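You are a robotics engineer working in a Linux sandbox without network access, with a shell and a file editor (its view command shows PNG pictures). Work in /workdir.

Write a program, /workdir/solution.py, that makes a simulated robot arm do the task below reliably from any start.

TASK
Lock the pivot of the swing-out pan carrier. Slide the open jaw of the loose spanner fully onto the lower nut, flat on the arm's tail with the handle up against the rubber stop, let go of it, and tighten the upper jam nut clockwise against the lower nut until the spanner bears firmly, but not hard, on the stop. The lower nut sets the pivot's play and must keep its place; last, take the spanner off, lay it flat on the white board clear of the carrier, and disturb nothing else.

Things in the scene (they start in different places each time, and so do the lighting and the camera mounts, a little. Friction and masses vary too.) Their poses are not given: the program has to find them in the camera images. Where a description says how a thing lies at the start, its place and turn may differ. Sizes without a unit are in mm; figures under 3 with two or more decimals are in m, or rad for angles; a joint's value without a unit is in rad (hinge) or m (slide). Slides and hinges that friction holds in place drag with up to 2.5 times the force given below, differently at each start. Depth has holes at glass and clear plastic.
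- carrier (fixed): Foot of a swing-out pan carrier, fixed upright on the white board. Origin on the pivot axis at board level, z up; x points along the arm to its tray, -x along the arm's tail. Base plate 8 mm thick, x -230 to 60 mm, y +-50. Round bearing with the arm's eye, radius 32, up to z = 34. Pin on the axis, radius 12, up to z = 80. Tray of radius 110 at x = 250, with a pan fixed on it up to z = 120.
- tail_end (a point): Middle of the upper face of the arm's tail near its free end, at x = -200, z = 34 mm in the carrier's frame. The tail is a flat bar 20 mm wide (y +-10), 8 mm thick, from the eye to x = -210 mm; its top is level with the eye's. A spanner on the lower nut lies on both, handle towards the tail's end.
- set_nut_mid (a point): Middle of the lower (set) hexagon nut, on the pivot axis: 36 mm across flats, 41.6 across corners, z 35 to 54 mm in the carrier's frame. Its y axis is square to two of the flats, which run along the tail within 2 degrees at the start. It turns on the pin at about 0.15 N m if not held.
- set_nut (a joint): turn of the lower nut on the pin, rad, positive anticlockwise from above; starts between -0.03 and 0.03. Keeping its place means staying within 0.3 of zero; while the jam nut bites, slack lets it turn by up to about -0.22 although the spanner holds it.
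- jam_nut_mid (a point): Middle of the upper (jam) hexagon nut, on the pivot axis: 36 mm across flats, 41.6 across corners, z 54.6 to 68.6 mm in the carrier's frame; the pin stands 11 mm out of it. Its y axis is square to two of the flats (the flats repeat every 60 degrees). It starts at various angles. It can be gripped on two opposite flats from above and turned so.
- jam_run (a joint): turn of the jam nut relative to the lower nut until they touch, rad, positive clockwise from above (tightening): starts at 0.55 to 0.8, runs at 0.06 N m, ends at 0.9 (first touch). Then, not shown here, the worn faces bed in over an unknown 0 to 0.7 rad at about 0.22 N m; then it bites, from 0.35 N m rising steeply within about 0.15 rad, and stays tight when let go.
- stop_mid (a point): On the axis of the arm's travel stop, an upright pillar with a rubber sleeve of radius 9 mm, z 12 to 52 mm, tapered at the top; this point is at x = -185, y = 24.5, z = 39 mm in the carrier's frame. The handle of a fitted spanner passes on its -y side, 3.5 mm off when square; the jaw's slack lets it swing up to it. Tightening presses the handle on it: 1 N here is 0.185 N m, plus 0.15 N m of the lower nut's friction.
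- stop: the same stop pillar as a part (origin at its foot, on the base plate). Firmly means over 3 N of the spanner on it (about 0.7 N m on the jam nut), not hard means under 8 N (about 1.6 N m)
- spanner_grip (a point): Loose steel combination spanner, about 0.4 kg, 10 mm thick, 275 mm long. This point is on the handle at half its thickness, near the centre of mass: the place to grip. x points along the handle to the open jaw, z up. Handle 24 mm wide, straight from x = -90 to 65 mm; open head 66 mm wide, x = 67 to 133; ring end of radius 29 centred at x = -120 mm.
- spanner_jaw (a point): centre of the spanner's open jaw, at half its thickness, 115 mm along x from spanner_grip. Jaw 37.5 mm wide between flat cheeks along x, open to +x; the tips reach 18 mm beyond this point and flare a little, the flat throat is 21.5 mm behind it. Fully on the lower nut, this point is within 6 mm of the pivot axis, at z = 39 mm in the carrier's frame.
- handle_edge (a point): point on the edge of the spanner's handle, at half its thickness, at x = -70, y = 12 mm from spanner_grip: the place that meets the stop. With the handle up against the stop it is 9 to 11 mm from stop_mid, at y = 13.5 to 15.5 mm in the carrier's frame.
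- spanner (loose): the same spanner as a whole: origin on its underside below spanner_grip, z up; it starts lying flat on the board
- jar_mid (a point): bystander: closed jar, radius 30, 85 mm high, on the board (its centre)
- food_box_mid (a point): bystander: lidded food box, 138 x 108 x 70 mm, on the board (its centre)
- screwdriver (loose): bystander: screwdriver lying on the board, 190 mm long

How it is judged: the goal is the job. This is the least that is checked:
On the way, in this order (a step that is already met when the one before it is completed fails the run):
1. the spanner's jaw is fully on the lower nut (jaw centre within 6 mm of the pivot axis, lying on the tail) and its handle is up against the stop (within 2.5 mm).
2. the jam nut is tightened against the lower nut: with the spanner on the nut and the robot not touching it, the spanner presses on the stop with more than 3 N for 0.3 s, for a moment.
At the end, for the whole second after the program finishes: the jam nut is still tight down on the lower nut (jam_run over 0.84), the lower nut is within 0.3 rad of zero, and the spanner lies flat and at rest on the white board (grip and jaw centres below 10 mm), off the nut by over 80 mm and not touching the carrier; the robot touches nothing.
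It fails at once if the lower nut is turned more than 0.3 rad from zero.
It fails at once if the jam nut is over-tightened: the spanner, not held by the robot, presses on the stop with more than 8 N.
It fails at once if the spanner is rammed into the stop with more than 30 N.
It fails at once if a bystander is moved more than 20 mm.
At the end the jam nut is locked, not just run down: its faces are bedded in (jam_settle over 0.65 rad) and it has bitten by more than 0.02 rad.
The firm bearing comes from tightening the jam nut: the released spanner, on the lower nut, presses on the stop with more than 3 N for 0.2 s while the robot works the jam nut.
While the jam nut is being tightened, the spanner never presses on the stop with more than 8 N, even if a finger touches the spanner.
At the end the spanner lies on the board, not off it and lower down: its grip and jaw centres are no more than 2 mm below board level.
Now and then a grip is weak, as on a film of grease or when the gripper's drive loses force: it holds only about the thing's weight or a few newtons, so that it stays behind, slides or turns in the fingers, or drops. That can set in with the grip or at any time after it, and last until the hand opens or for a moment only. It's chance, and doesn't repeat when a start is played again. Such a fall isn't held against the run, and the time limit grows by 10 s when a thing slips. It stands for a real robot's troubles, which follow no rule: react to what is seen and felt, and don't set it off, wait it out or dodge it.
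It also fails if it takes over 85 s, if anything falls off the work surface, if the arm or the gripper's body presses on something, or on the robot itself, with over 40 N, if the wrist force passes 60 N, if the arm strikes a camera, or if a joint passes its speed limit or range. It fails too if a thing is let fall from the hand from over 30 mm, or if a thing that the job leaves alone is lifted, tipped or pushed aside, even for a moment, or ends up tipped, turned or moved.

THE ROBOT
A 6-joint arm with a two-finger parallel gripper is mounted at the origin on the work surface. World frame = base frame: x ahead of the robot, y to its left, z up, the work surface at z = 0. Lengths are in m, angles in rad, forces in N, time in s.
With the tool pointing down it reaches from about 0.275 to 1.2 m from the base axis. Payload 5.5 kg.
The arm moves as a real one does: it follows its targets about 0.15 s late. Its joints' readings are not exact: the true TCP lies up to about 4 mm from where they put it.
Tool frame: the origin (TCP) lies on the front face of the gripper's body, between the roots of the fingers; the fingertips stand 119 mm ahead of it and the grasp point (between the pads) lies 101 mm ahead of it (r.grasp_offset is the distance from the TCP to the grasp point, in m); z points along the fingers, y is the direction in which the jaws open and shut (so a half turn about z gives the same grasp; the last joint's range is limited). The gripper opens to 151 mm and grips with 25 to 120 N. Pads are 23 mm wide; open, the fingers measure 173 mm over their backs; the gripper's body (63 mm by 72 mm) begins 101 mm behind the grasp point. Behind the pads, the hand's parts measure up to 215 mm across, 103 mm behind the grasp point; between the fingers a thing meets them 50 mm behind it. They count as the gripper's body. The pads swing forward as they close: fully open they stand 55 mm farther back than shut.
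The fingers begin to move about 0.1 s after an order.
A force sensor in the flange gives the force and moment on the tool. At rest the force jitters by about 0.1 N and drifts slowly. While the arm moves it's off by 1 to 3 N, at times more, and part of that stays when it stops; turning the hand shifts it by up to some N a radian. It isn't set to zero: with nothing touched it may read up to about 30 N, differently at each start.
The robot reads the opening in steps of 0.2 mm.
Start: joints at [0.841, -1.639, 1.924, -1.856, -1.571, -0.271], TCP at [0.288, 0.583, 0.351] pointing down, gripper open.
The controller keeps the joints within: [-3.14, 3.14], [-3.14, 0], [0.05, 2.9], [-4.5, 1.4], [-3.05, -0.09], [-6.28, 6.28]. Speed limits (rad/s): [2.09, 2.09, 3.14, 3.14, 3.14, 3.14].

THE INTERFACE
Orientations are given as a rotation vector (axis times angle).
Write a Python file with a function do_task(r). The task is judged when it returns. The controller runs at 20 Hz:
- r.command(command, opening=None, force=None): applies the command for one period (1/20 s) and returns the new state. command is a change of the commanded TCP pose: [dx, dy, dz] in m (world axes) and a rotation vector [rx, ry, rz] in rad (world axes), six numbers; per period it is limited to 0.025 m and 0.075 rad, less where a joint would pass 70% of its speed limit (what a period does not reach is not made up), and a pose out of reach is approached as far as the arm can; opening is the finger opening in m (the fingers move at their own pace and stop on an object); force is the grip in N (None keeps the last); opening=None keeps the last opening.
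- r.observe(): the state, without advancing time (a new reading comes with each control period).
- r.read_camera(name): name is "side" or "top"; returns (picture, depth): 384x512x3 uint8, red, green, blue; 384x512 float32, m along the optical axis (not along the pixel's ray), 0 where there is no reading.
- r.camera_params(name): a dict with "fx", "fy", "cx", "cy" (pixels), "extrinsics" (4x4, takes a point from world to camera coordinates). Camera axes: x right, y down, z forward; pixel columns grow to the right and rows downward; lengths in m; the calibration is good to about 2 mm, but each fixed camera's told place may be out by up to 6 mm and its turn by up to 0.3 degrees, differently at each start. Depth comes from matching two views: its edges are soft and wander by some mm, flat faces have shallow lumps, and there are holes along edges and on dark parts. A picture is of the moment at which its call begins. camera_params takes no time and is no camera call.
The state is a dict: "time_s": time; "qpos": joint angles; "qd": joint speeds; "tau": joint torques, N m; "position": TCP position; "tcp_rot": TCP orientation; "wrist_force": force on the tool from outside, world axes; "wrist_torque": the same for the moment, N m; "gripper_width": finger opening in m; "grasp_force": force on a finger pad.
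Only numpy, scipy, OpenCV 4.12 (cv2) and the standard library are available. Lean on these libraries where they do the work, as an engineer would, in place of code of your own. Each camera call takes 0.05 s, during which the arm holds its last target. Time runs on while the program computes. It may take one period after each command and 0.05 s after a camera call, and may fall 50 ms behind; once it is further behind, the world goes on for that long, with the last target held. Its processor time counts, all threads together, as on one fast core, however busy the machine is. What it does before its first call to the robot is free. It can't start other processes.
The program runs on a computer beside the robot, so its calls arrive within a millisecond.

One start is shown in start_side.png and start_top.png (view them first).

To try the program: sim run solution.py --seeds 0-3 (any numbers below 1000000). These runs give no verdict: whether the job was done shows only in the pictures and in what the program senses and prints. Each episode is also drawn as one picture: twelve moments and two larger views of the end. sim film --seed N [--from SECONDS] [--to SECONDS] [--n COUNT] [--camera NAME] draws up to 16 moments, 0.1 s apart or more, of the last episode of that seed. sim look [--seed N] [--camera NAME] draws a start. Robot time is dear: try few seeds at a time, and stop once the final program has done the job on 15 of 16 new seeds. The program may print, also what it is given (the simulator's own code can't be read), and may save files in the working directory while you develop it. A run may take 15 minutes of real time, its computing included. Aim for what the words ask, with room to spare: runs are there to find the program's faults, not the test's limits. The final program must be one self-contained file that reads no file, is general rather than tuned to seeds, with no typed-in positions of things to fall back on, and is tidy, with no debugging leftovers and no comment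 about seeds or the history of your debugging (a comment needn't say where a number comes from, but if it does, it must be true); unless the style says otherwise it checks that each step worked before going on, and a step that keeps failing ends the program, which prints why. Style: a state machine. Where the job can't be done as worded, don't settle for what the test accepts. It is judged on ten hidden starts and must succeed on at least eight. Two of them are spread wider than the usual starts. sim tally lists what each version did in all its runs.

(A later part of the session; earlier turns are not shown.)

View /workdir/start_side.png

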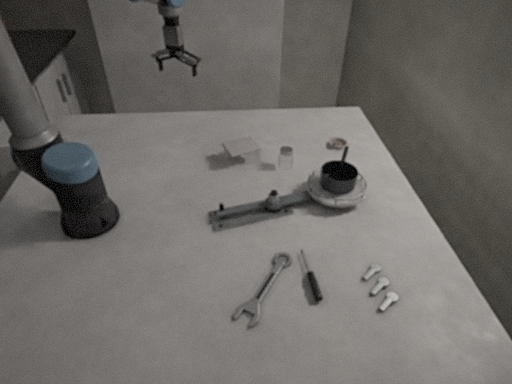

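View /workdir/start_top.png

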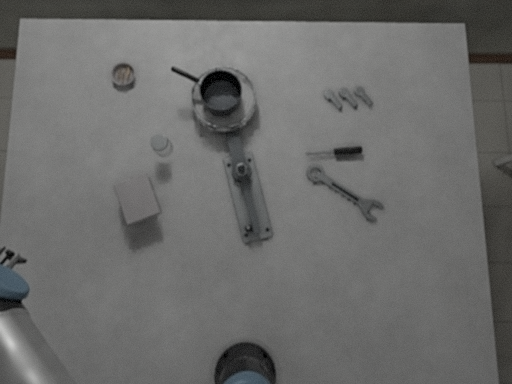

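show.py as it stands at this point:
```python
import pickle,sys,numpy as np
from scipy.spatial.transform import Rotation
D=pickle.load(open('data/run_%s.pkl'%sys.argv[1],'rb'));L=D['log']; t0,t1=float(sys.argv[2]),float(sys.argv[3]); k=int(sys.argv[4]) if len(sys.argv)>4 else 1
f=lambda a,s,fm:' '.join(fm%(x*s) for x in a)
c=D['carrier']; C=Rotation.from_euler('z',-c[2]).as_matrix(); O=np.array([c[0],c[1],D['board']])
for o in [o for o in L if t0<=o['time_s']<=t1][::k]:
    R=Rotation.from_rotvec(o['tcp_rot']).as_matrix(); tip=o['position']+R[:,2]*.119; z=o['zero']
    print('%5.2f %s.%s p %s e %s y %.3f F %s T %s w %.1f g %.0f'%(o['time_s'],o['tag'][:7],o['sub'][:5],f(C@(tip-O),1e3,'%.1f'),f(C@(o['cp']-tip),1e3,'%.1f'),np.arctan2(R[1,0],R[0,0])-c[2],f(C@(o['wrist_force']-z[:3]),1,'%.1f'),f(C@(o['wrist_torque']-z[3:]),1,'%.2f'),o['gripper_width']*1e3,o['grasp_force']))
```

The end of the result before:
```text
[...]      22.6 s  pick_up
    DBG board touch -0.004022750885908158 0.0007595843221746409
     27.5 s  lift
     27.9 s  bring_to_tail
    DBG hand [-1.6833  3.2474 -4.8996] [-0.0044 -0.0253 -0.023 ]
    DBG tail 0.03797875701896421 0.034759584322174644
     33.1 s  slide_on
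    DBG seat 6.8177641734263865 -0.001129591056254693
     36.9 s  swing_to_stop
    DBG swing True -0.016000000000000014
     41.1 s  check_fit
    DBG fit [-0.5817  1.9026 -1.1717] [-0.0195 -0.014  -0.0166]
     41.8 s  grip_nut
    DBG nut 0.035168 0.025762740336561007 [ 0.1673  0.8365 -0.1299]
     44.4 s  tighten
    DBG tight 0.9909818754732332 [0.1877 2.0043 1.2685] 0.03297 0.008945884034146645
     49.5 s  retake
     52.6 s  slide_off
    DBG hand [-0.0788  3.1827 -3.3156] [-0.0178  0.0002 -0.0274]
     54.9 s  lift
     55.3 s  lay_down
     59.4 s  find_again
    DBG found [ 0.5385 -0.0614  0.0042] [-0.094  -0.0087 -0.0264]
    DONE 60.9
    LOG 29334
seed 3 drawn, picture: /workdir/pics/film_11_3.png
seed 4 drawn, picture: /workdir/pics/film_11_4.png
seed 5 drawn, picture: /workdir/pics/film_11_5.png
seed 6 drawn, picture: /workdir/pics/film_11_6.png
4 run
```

```bash
cd /workdir; cat > tq.py <<'E'
import pickle,sys,numpy as np
from scipy.spatial.transform import Rotation
for n in sys.argv[1:]:
    L=[o for o in pickle.load(open('data/run_%s.pkl'%n,'rb'))['log'] if o['tag']=='tighten']
    y=np.unwrap([np.arctan2(*Rotation.from_rotvec(o['tcp_rot']).as_matrix()[1::-1,0]) for o in L]); T=np.array([o['wrist_torque'][2]-o['zero'][5] for o in L])
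    print(n,'max %.2f'%T.max(),' '.join('%.2f:%.2f'%(y[0]-a,b) for a,b in list(zip(y,T))[::3]))
E
python3 tq.py 06418 06864 08274 29334; python3 show.py 29334 20.2 21.0; python3 show.py 29334 26.9 28.6;python3 show.py 29334 32.5 33.2; python3 show.py 29334 39.2 40.7 2;python3 show.py 08274 46.1 48.6 2
```

View /workdir/pics/film_11_5.png

```text
06418 max 1.29 0.00:-0.02 0.03:0.07 0.07:0.07 0.13:0.06 0.18:0.07 0.23:0.07 0.28:0.07 0.34:0.22 0.39:0.22 0.44:0.21 0.49:0.21 0.55:0.21 0.60:0.21 0.65:0.21 0.70:0.21 0.76:0.21 0.81:0.35 0.86:0.35 0.91:0.36 0.97:0.54 1.01:0.74 1.05:0.89 1.08:1.01 1.10:1.09 1.12:1.15 1.13:1.18 1.13:1.21 1.14:1.24 1.14:1.25 1.15:1.27 1.15:1.27 1.15:1.28 1.15:1.28 1.15:1.27 1.15:1.23 1.14:0.81 1.12:0.54 1.12:0.51 1.11:0.51 1.11:0.51 1.11:-0.01
06864 max 1.27 0.00:-0.04 0.03:0.11 0.07:0.10 0.13:0.10 0.18:0.11 0.23:0.22 0.28:0.23 0.34:0.22 0.39:0.22 0.44:0.23 0.49:0.22 0.55:0.23 0.60:0.23 0.65:0.23 0.70:0.24 0.76:0.24 0.81:0.27 0.86:0.26 0.91:0.27 0.97:0.44 1.02:0.64 1.06:0.83 1.09:0.96 1.12:1.06 1.14:1.13 1.15:1.18 1.15:1.21 1.16:1.23 1.16:1.26 1.17:1.26 1.17:1.14 1.16:0.75 1.14:0.52 1.13:0.49 1.13:0.49 1.13:0.48 1.13:0.04
08274 max 1.31 0.00:-0.08 0.03:0.13 0.07:0.13 0.13:0.11 0.18:0.16 0.23:0.14 0.28:0.13 0.34:0.09 0.39:0.10 0.44:0.06 0.49:0.04 0.55:0.03 0.60:0.01 0.65:-0.03 0.70:-0.05 0.76:-0.07 0.81:-0.04 0.86:-0.05 0.91:0.05 0.97:0.24 1.02:0.44 1.07:0.62 1.11:0.80 1.15:0.92 1.17:1.01 1.19:1.07 1.21:1.15 1.22:1.18 1.23:1.21 1.23:1.23 1.24:1.25 1.24:1.01 1.24:1.27 1.25:1.30 1.25:1.30 1.25:1.22 1.25:1.31 1.25:0.89 1.23:0.60 1.22:0.55 1.22:0.54 1.22:0.53 1.22:-0.48
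29334 max 1.27 0.00:-0.09 0.03:0.13 0.07:0.12 0.13:0.12 0.18:0.12 0.23:0.11 0.28:0.11 0.34:0.19 0.39:0.20 0.44:0.20 0.49:0.20 0.55:0.20 0.60:0.20 0.65:0.21 0.70:0.28 0.76:0.30 0.81:0.50 0.86:0.72 0.90:0.88 0.93:1.01 0.95:1.10 0.96:1.15 0.97:1.21 0.98:1.23 0.98:1.25 0.99:1.26 0.99:1.27 0.99:1.23 0.98:0.75 0.96:0.53 0.95:0.49 0.95:0.49 0.95:0.48 0.95:0.01
20.20 pick_up.wait p -343.3 231.3 0.8 e -0.1 -0.1 0.1 y 0.979 F 4.6 -4.0 4.0 T -1.70 -2.16 0.03 w 25.7 g 3
20.25 pick_up.wait p -343.0 231.5 1.2 e -0.4 -0.2 -0.3 y 0.979 F 1.1 1.0 2.0 T 0.38 -0.40 0.02 w 22.1 g 26
20.30 pick_up.wait p -343.0 231.5 1.2 e -0.4 -0.2 -0.3 y 0.979 F 1.0 0.7 1.8 T 0.30 -0.39 0.01 w 22.1 g 25
20.35 pick_up.squee p -342.2 231.9 1.9 e -1.3 -0.6 -1.0 y 0.979 F -1.2 -0.2 11.0 T -0.20 0.53 0.00 w 17.3 g 85
20.40 pick_up.squee p -342.2 231.8 1.9 e -1.2 -0.6 -1.0 y 0.979 F -0.6 0.3 13.9 T 0.02 0.18 0.01 w 17.3 g 85
20.45 pick_up.squee p -342.2 231.8 1.9 e -1.2 -0.6 -1.0 y 0.979 F 0.8 0.8 11.4 T 0.18 -0.37 0.02 w 17.3 g 85
20.50 pick_up.squee p -342.5 231.7 1.6 e -0.9 -0.4 -0.7 y 0.979 F -0.2 0.0 0.7 T -0.01 -0.20 0.00 w 22.8 g 18
20.55 pick_up.squee p -343.0 231.4 1.2 e -0.4 -0.2 -0.3 y 0.979 F 1.0 0.1 1.1 T 0.09 -0.47 0.01 w 22.8 g 17
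20.60 pick_up.squee p -343.1 231.4 1.1 e -0.3 -0.1 -0.2 y 0.979 F 1.0 -0.4 1.0 T -0.01 -0.43 -0.00 w 23.1 g 13
20.65 lift.move p -343.2 231.4 1.1 e -0.3 -0.1 0.6 y 0.979 F 1.1 0.1 -0.1 T 0.08 -0.43 0.01 w 23.1 g 13
20.70 lift.move p -343.4 231.3 1.2 e -0.0 -0.0 2.7 y 0.979 F 0.2 -0.0 -2.0 T 0.02 -0.22 0.01 w 23.1 g 13
20.75 lift.move p -343.5 231.2 1.9 e 0.0 0.1 4.8 y 0.979 F 0.4 -0.2 -1.9 T -0.10 -0.21 0.00 w 23.1 g 12
20.80 lift.move p -343.6 231.1 3.3 e 0.2 0.1 6.2 y 0.979 F 0.5 -0.4 -2.3 T -0.11 -0.20 0.01 w 23.1 g 12
20.85 lift.move p -343.6 231.2 5.3 e 0.1 0.1 7.0 y 0.979 F 0.1 -0.5 -1.7 T -0.08 -0.15 0.00 w 23.1 g 11
20.90 lift.move p -343.5 231.2 7.7 e 0.1 0.1 7.4 y 0.979 F -0.0 0.0 -1.7 T -0.02 -0.06 0.01 w 23.1 g 9
20.95 lift.move p -343.6 231.3 10.3 e 0.1 0.0 7.6 y 0.979 F 0.6 -0.1 -0.9 T -0.09 -0.11 0.01 w 17.4 g 0
21.00 lift.move p -343.5 231.3 13.0 e 0.1 0.0 7.1 y 0.979 F -0.7 -0.0 -0.7 T 0.02 0.01 0.00 w 4.6 g 0
26.90 pick_up.step p -340.1 235.6 -1.3 e 0.1 0.0 2.2 y 0.975 F -0.2 -0.2 -0.6 T 0.02 0.02 -0.01 w 48.0 g 0
26.95 pick_up.wait p -340.0 235.7 -0.4 e -0.0 -0.0 1.3 y 0.975 F 0.4 -0.1 -0.8 T 0.02 0.01 -0.01 w 48.0 g 0
27.00 pick_up.wait p -340.0 235.7 0.2 e -0.0 -0.0 0.7 y 0.975 F 0.1 -0.2 -1.3 T 0.03 0.00 0.00 w 41.6 g 0
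27.05 pick_up.wait p -340.0 235.7 0.5 e -0.0 -0.0 0.4 y 0.975 F 0.2 -0.4 -0.6 T 0.02 0.01 -0.01 w 33.8 g 0
27.10 pick_up.wait p -340.0 235.7 0.7 e -0.1 -0.1 0.2 y 0.975 F -0.1 -0.1 -0.9 T 0.02 0.00 -0.00 w 25.7 g 0
27.15 pick_up.wait p -339.7 235.8 1.1 e -0.3 -0.2 -0.2 y 0.975 F 0.9 0.1 0.8 T 0.28 -0.16 -0.01 w 22.1 g 26
27.20 pick_up.wait p -339.7 235.8 1.1 e -0.3 -0.2 -0.2 y 0.975 F 0.8 -0.1 0.1 T 0.24 -0.32 0.00 w 22.1 g 26
27.25 pick_up.squee p -338.9 236.2 1.8 e -1.1 -0.5 -0.9 y 0.975 F -0.9 -0.9 8.9 T -0.22 0.47 -0.00 w 17.1 g 85
27.30 pick_up.squee p -338.9 236.2 1.8 e -1.1 -0.5 -0.9 y 0.975 F -0.4 -0.2 12.3 T 0.01 0.13 0.00 w 17.1 g 86
27.35 pick_up.squee p -338.9 236.1 1.8 e -1.1 -0.5 -0.9 y 0.975 F 0.7 -0.3 10.8 T -0.01 -0.27 0.03 w 17.1 g 85
27.40 pick_up.squee p -338.9 236.1 1.7 e -1.1 -0.5 -0.8 y 0.975 F 0.4 0.0 10.6 T -0.01 -0.28 0.02 w 17.1 g 85
27.45 pick_up.squee p -338.8 236.1 1.8 e -1.2 -0.5 -0.9 y 0.975 F 0.5 -0.2 10.8 T 0.00 -0.29 0.03 w 17.1 g 85
27.50 pick_up.squee p -338.8 236.1 1.8 e -1.2 -0.5 -0.9 y 0.975 F 0.6 -0.0 10.6 T 0.00 -0.30 0.03 w 17.1 g 85
27.55 lift.move p -338.9 236.1 1.8 e -1.1 -0.5 -0.1 y 0.975 F 1.5 0.7 8.3 T 0.24 -0.68 0.02 w 17.1 g 85
27.60 lift.move p -339.1 236.0 1.9 e -0.9 -0.4 2.0 y 0.975 F 1.8 0.8 1.7 T 0.24 -0.62 0.03 w 17.1 g 84
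27.65 lift.move p -339.8 235.7 2.2 e -0.2 -0.1 4.5 y 0.975 F 0.1 -0.5 -6.3 T -0.03 0.06 0.01 w 17.1 g 84
27.70 lift.move p -340.4 235.5 3.2 e 0.4 0.1 6.3 y 0.975 F -0.4 -0.1 -6.3 T 0.02 0.07 -0.01 w 17.0 g 84
27.75 lift.move p -340.5 235.4 5.1 e 0.5 0.2 7.2 y 0.975 F -0.5 -0.5 -5.7 T 0.03 0.03 -0.01 w 16.8 g 84
27.80 lift.move p -340.5 235.5 7.5 e 0.5 0.2 7.7 y 0.975 F 0.1 -0.2 -5.6 T 0.10 -0.03 -0.01 w 16.6 g 84
27.85 lift.move p -340.4 235.5 10.1 e 0.4 0.2 7.8 y 0.975 F -0.4 -0.4 -5.9 T 0.06 0.01 -0.01 w 16.6 g 84
27.90 lift.move p -340.4 235.5 12.8 e 0.4 0.2 7.3 y 0.975 F -0.2 -0.7 -5.3 T 0.07 -0.02 0.00 w 16.6 g 84
27.95 lift.move p -340.3 235.5 15.4 e 0.3 0.1 5.5 y 0.975 F 0.3 -0.9 -5.2 T 0.07 -0.01 -0.01 w 16.6 g 84
28.00 bring_t.trave p -340.3 235.6 17.5 e 0.3 0.1 6.1 y 0.975 F 0.5 -0.7 -5.5 T 0.08 -0.03 0.00 w 16.6 g 84
28.05 bring_t.trave p -340.4 235.5 19.7 e 0.4 0.2 11.6 y 0.975 F 0.1 -0.5 -6.8 T 0.08 -0.05 0.00 w 16.6 g 84
28.10 bring_t.trave p -340.6 235.4 23.1 e 0.6 0.2 18.6 y 0.975 F 0.2 0.6 -7.6 T 0.05 0.00 -0.00 w 16.6 g 84
28.15 bring_t.trave p -340.7 235.3 28.7 e 0.7 0.3 23.7 y 0.975 F -0.3 -0.2 -6.9 T 0.05 0.02 0.00 w 16.6 g 84
28.20 bring_t.trave p -340.7 235.4 36.4 e 0.7 0.3 26.8 y 0.975 F 0.4 -0.1 -6.7 T 0.07 -0.00 0.00 w 16.6 g 84
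28.25 bring_t.trave p -340.5 235.4 45.5 e 0.5 0.2 28.4 y 0.975 F -0.1 -0.4 -6.8 T 0.09 -0.02 -0.01 w 16.6 g 84
28.30 bring_t.trave p -340.3 235.6 55.4 e 0.3 0.1 29.3 y 0.975 F 1.2 -0.4 -5.2 T 0.07 -0.03 0.00 w 16.6 g 84
28.35 bring_t.trave p -340.1 235.6 65.7 e 0.1 0.0 29.3 y 0.975 F 1.5 -0.8 -5.7 T 0.08 -0.02 0.01 w 16.6 g 84
28.40 bring_t.trave p -340.1 235.7 76.1 e 0.1 -0.0 26.6 y 0.975 F 0.3 -0.3 -4.3 T 0.08 -0.00 -0.01 w 16.6 g 84
28.45 bring_t.trave p -339.9 235.8 85.8 e -0.1 -0.1 19.6 y 0.975 F 0.2 0.5 -3.5 T 0.07 0.00 -0.00 w 16.6 g 84
28.50 bring_t.trave p -339.6 235.7 93.7 e 1.3 -2.3 11.7 y 0.975 F -0.4 0.3 -2.6 T 0.18 0.05 0.01 w 16.6 g 84
28.55 bring_t.trave p -339.1 235.1 98.9 e 5.8 -8.1 6.5 y 0.972 F -1.5 1.6 -3.6 T 0.43 0.24 0.00 w 16.6 g 84
28.60 bring_t.trave p -337.4 232.8 101.9 e 12.1 -15.9 3.5 y 0.963 F -1.9 1.9 -4.5 T 0.59 0.43 0.01 w 16.6 g 84
32.50 bring_t.lower p -151.5 -1.1 38.7 e 0.4 -0.1 0.3 y 0.008 F -0.3 0.1 1.3 T 0.02 0.22 0.01 w 16.6 g 85
32.55 bring_t.lower p -151.5 -1.1 38.7 e 0.4 -0.1 0.3 y 0.008 F -0.4 -0.3 1.5 T 0.01 0.24 0.00 w 16.6 g 85
32.60 bring_t.lower p -151.5 -1.2 38.7 e 0.4 -0.0 0.3 y 0.008 F -0.5 0.1 1.5 T 0.02 0.23 -0.00 w 16.6 g 85
32.65 bring_t.lower p -151.5 -1.2 38.7 e 0.4 -0.0 0.3 y 0.008 F -0.6 0.3 1.5 T 0.01 0.23 -0.00 w 16.6 g 85
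32.70 bring_t.lower p -151.5 -1.1 38.7 e 0.4 -0.1 0.3 y 0.008 F -0.5 0.1 1.3 T 0.02 0.23 0.00 w 16.6 g 85
32.75 bring_t.lower p -151.5 -1.1 38.7 e 0.4 -0.1 0.0 y 0.008 F 0.3 -0.0 0.4 T -0.00 -0.01 0.00 w 16.6 g 85
32.80 bring_t.lower p -151.5 -1.1 38.6 e 0.4 -0.1 -0.1 y 0.008 F 0.3 0.0 0.3 T -0.00 0.03 0.00 w 16.6 g 85
32.85 bring_t.lower p -151.4 -1.2 38.5 e 0.3 -0.1 -0.3 y 0.008 F -0.1 0.2 1.1 T 0.02 0.12 -0.00 w 16.6 g 85
32.90 bring_t.lower p -151.4 -1.2 38.4 e 0.3 -0.1 -0.4 y 0.008 F 0.0 0.2 1.9 T 0.04 0.25 -0.01 w 16.6 g 85
32.95 bring_t.lower p -151.4 -1.2 38.2 e 0.3 -0.0 -0.5 y 0.008 F -0.3 0.5 3.0 T 0.06 0.36 -0.01 w 16.6 g 85
33.00 bring_t.lower p -151.3 -1.1 38.1 e 0.2 -0.1 1.1 y 0.008 F -0.4 0.6 3.3 T 0.09 0.38 -0.00 w 16.6 g 85
33.05 bring_t.lower p -151.4 -1.2 38.1 e 0.3 -0.0 0.4 y 0.008 F -0.3 0.1 2.6 T 0.05 0.37 -0.00 w 16.6 g 85
33.10 bring_t.move_ p -151.4 -1.2 38.4 e 0.3 -0.0 0.8 y 0.008 F -0.0 0.1 1.6 T 0.04 0.22 -0.00 w 16.6 g 85
33.15 bring_t.move_ p -151.4 -1.2 38.5 e 0.3 -0.1 1.2 y 0.008 F 0.5 -0.2 0.6 T 0.05 0.00 -0.01 w 16.6 g 85
33.20 slide_o.tare p -151.4 -1.1 38.8 e 0.3 -0.1 0.9 y 0.008 F 0.7 0.3 -0.5 T 0.06 -0.13 -0.01 w 16.6 g 85
39.20 swing_t.lower p -113.3 2.0 39.4 e 0.4 -0.1 0.3 y -0.016 F -0.3 -0.6 0.9 T 0.05 0.06 -0.02 w 16.6 g 84
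39.30 swing_t.lower p -113.3 2.0 39.4 e 0.4 -0.1 0.3 y -0.016 F -0.3 -0.2 0.7 T 0.06 0.07 -0.01 w 16.6 g 84
39.40 swing_t.lower p -113.4 2.0 39.4 e 0.4 -0.1 0.3 y -0.016 F -0.2 -0.4 0.5 T 0.06 0.07 -0.02 w 16.6 g 84
39.50 swing_t.lower p -113.4 2.0 39.4 e 0.4 -0.1 0.3 y -0.016 F -0.1 -0.2 0.8 T 0.06 0.06 -0.01 w 16.6 g 84
39.60 swing_t.lower p -113.3 2.0 39.4 e 0.4 -0.0 0.3 y -0.016 F -0.3 0.1 0.5 T 0.06 0.06 -0.01 w 16.6 g 84
39.70 swing_t.lower p -113.4 2.0 39.4 e 0.4 -0.1 0.1 y -0.016 F -0.1 -0.2 0.1 T 0.00 0.03 -0.00 w 16.6 g 84
39.80 swing_t.lower p -113.4 2.0 39.2 e 0.4 -0.1 -0.1 y -0.016 F -0.1 -0.2 0.2 T 0.01 0.06 -0.00 w 16.6 g 84
39.90 swing_t.lower p -113.3 2.0 38.9 e 0.4 -0.1 -0.2 y -0.016 F 0.1 -0.1 0.8 T 0.01 0.13 -0.00 w 16.6 g 85
40.00 swing_t.lower p -113.3 2.0 38.6 e 0.4 -0.1 -0.3 y -0.016 F -0.2 -0.1 1.9 T 0.02 0.24 -0.00 w 16.6 g 85
40.10 swing_t.lower p -113.3 2.0 38.2 e 0.3 -0.1 -0.3 y -0.016 F -0.3 0.1 2.4 T 0.03 0.36 -0.01 w 16.6 g 85
40.20 swing_t.lower p -113.2 2.0 37.9 e 0.3 -0.1 -0.4 y -0.016 F -0.6 -0.0 3.8 T 0.04 0.52 -0.01 w 16.6 g 85
40.30 swing_t.lower p -113.2 2.0 37.9 e 0.3 -0.1 0.3 y -0.016 F -0.6 0.1 3.7 T 0.02 0.47 -0.00 w 16.6 g 85
40.40 swing_t.let_g p -113.2 2.0 38.1 e 0.3 -0.0 0.1 y -0.016 F -0.4 0.2 3.1 T 0.02 0.40 -0.00 w 16.6 g 85
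40.50 swing_t.let_g p -113.2 1.9 38.1 e 0.2 -0.0 0.1 y -0.016 F -0.0 -0.3 4.0 T -0.07 -0.01 0.01 w 30.9 g 0
40.60 swing_t.let_g p -113.0 1.9 38.2 e 0.0 -0.0 0.0 y -0.016 F -0.1 0.4 3.8 T -0.07 -0.00 0.01 w 46.6 g 0
40.70 swing_t.let_g p -113.0 1.9 38.2 e 0.0 -0.0 2.7 y -0.016 F -0.1 -0.1 3.2 T -0.06 -0.03 0.01 w 48.0 g 0
46.11 retake.close p -114.9 1.5 35.1 e -0.0 -0.1 -0.1 y -0.012 F -0.8 2.0 1.2 T 0.79 0.24 0.01 w 24.2 g 1
46.21 retake.close p -114.8 1.5 35.2 e -0.2 -0.1 -0.2 y -0.012 F -2.8 1.3 6.8 T 0.61 1.14 0.01 w 22.3 g 24
46.31 retake.close p -114.8 1.5 35.3 e -0.2 -0.1 -0.3 y -0.012 F -2.9 0.9 6.7 T 0.49 1.01 0.02 w 22.3 g 24
46.41 retake.squee p -114.7 1.5 35.2 e -0.3 -0.1 -0.2 y -0.012 F -0.6 0.8 3.3 T 0.40 0.16 0.01 w 22.3 g 25
46.51 retake.squee p -114.8 1.5 35.2 e -0.2 -0.1 -0.2 y -0.012 F 1.0 0.5 -1.1 T 0.43 -0.58 0.01 w 22.6 g 20
46.61 retake.squee p -114.8 1.6 35.1 e -0.2 -0.1 -0.1 y -0.012 F 0.8 0.9 0.6 T 0.40 -0.36 0.00 w 22.8 g 18
46.71 slide_o.move p -114.8 1.5 35.2 e -0.2 -0.1 0.3 y -0.012 F 1.5 1.0 -0.6 T 0.42 -0.56 0.01 w 22.8 g 17
46.81 slide_o.step p -115.0 1.5 35.4 e -1.5 -0.0 0.6 y -0.012 F 1.1 0.8 -1.4 T 0.47 -0.33 0.00 w 22.8 g 17
46.91 slide_o.step p -116.0 1.6 35.9 e -3.5 0.0 0.1 y -0.012 F 2.3 0.4 -1.0 T 0.36 -0.71 -0.01 w 22.8 g 17
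47.01 slide_o.step p -118.3 1.6 36.1 e -4.2 0.1 -0.1 y -0.012 F 2.1 -0.0 -0.4 T 0.18 -0.71 -0.00 w 22.8 g 17
47.11 slide_o.step p -121.1 1.7 36.2 e -4.4 0.1 -0.2 y -0.012 F 1.9 -0.1 0.3 T 0.09 -0.72 -0.01 w 22.8 g 17
47.21 slide_o.step p -124.1 1.7 36.2 e -4.4 0.1 -0.2 y -0.012 F 1.7 0.0 -0.7 T 0.03 -0.71 -0.01 w 22.8 g 17
47.31 slide_o.step p -127.1 1.8 36.2 e -4.4 0.1 -0.2 y -0.012 F 2.3 0.1 -0.0 T 0.02 -0.71 -0.01 w 22.8 g 17
47.41 slide_o.step p -130.0 1.8 36.2 e -4.5 0.1 -0.2 y -0.012 F 2.2 0.3 -0.6 T 0.00 -0.71 -0.01 w 22.8 g 17
47.51 slide_o.step p -133.0 1.9 36.2 e -4.4 0.1 -0.2 y -0.012 F 2.1 0.3 -0.0 T 0.02 -0.72 -0.02 w 22.8 g 17
47.61 slide_o.step p -136.1 1.9 36.2 e -4.4 0.0 -0.2 y -0.012 F 1.7 0.2 -0.0 T 0.02 -0.71 -0.01 w 22.8 g 17
47.71 slide_o.step p -139.1 1.9 36.2 e -4.4 0.1 -0.2 y -0.012 F 2.0 0.0 -0.2 T 0.03 -0.70 -0.01 w 22.8 g 17
47.81 slide_o.step p -142.1 2.0 36.2 e -4.4 0.1 -0.2 y -0.012 F 2.3 -0.3 -0.3 T 0.02 -0.71 -0.02 w 22.8 g 17
47.91 slide_o.step p -145.0 2.0 36.2 e -4.4 0.1 -0.2 y -0.012 F 2.3 -0.0 0.3 T 0.02 -0.71 -0.01 w 22.8 g 17
48.01 slide_o.step p -148.0 2.1 36.2 e -4.5 0.0 -0.2 y -0.012 F 1.8 0.0 -0.4 T 0.02 -0.71 -0.01 w 22.8 g 17
48.11 slide_o.step p -151.0 2.1 36.2 e -4.5 0.1 -0.2 y -0.012 F 2.6 0.0 -0.3 T 0.03 -0.71 -0.01 w 22.8 g 17
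48.21 slide_o.move p -153.6 1.9 36.2 e -1.9 -1.8 -0.2 y -0.012 F 1.7 2.6 -0.2 T 1.05 -0.67 -0.01 w 22.8 g 17
48.31 slide_o.look_ p -154.8 1.1 36.2 e -0.7 -1.0 -0.2 y -0.012 F 2.2 2.8 0.1 T 1.24 -0.68 0.09 w 22.8 g 17
48.41 slide_o.look_ p -155.1 0.7 36.2 e -0.4 -0.5 -0.2 y -0.012 F 2.1 3.2 -0.1 T 1.37 -0.71 0.13 w 22.8 g 17
48.51 slide_o.look_ p -155.2 0.5 36.2 e -0.3 -0.3 -0.2 y -0.012 F 1.9 3.3 0.0 T 1.40 -0.74 0.13 w 22.8 g 17
```

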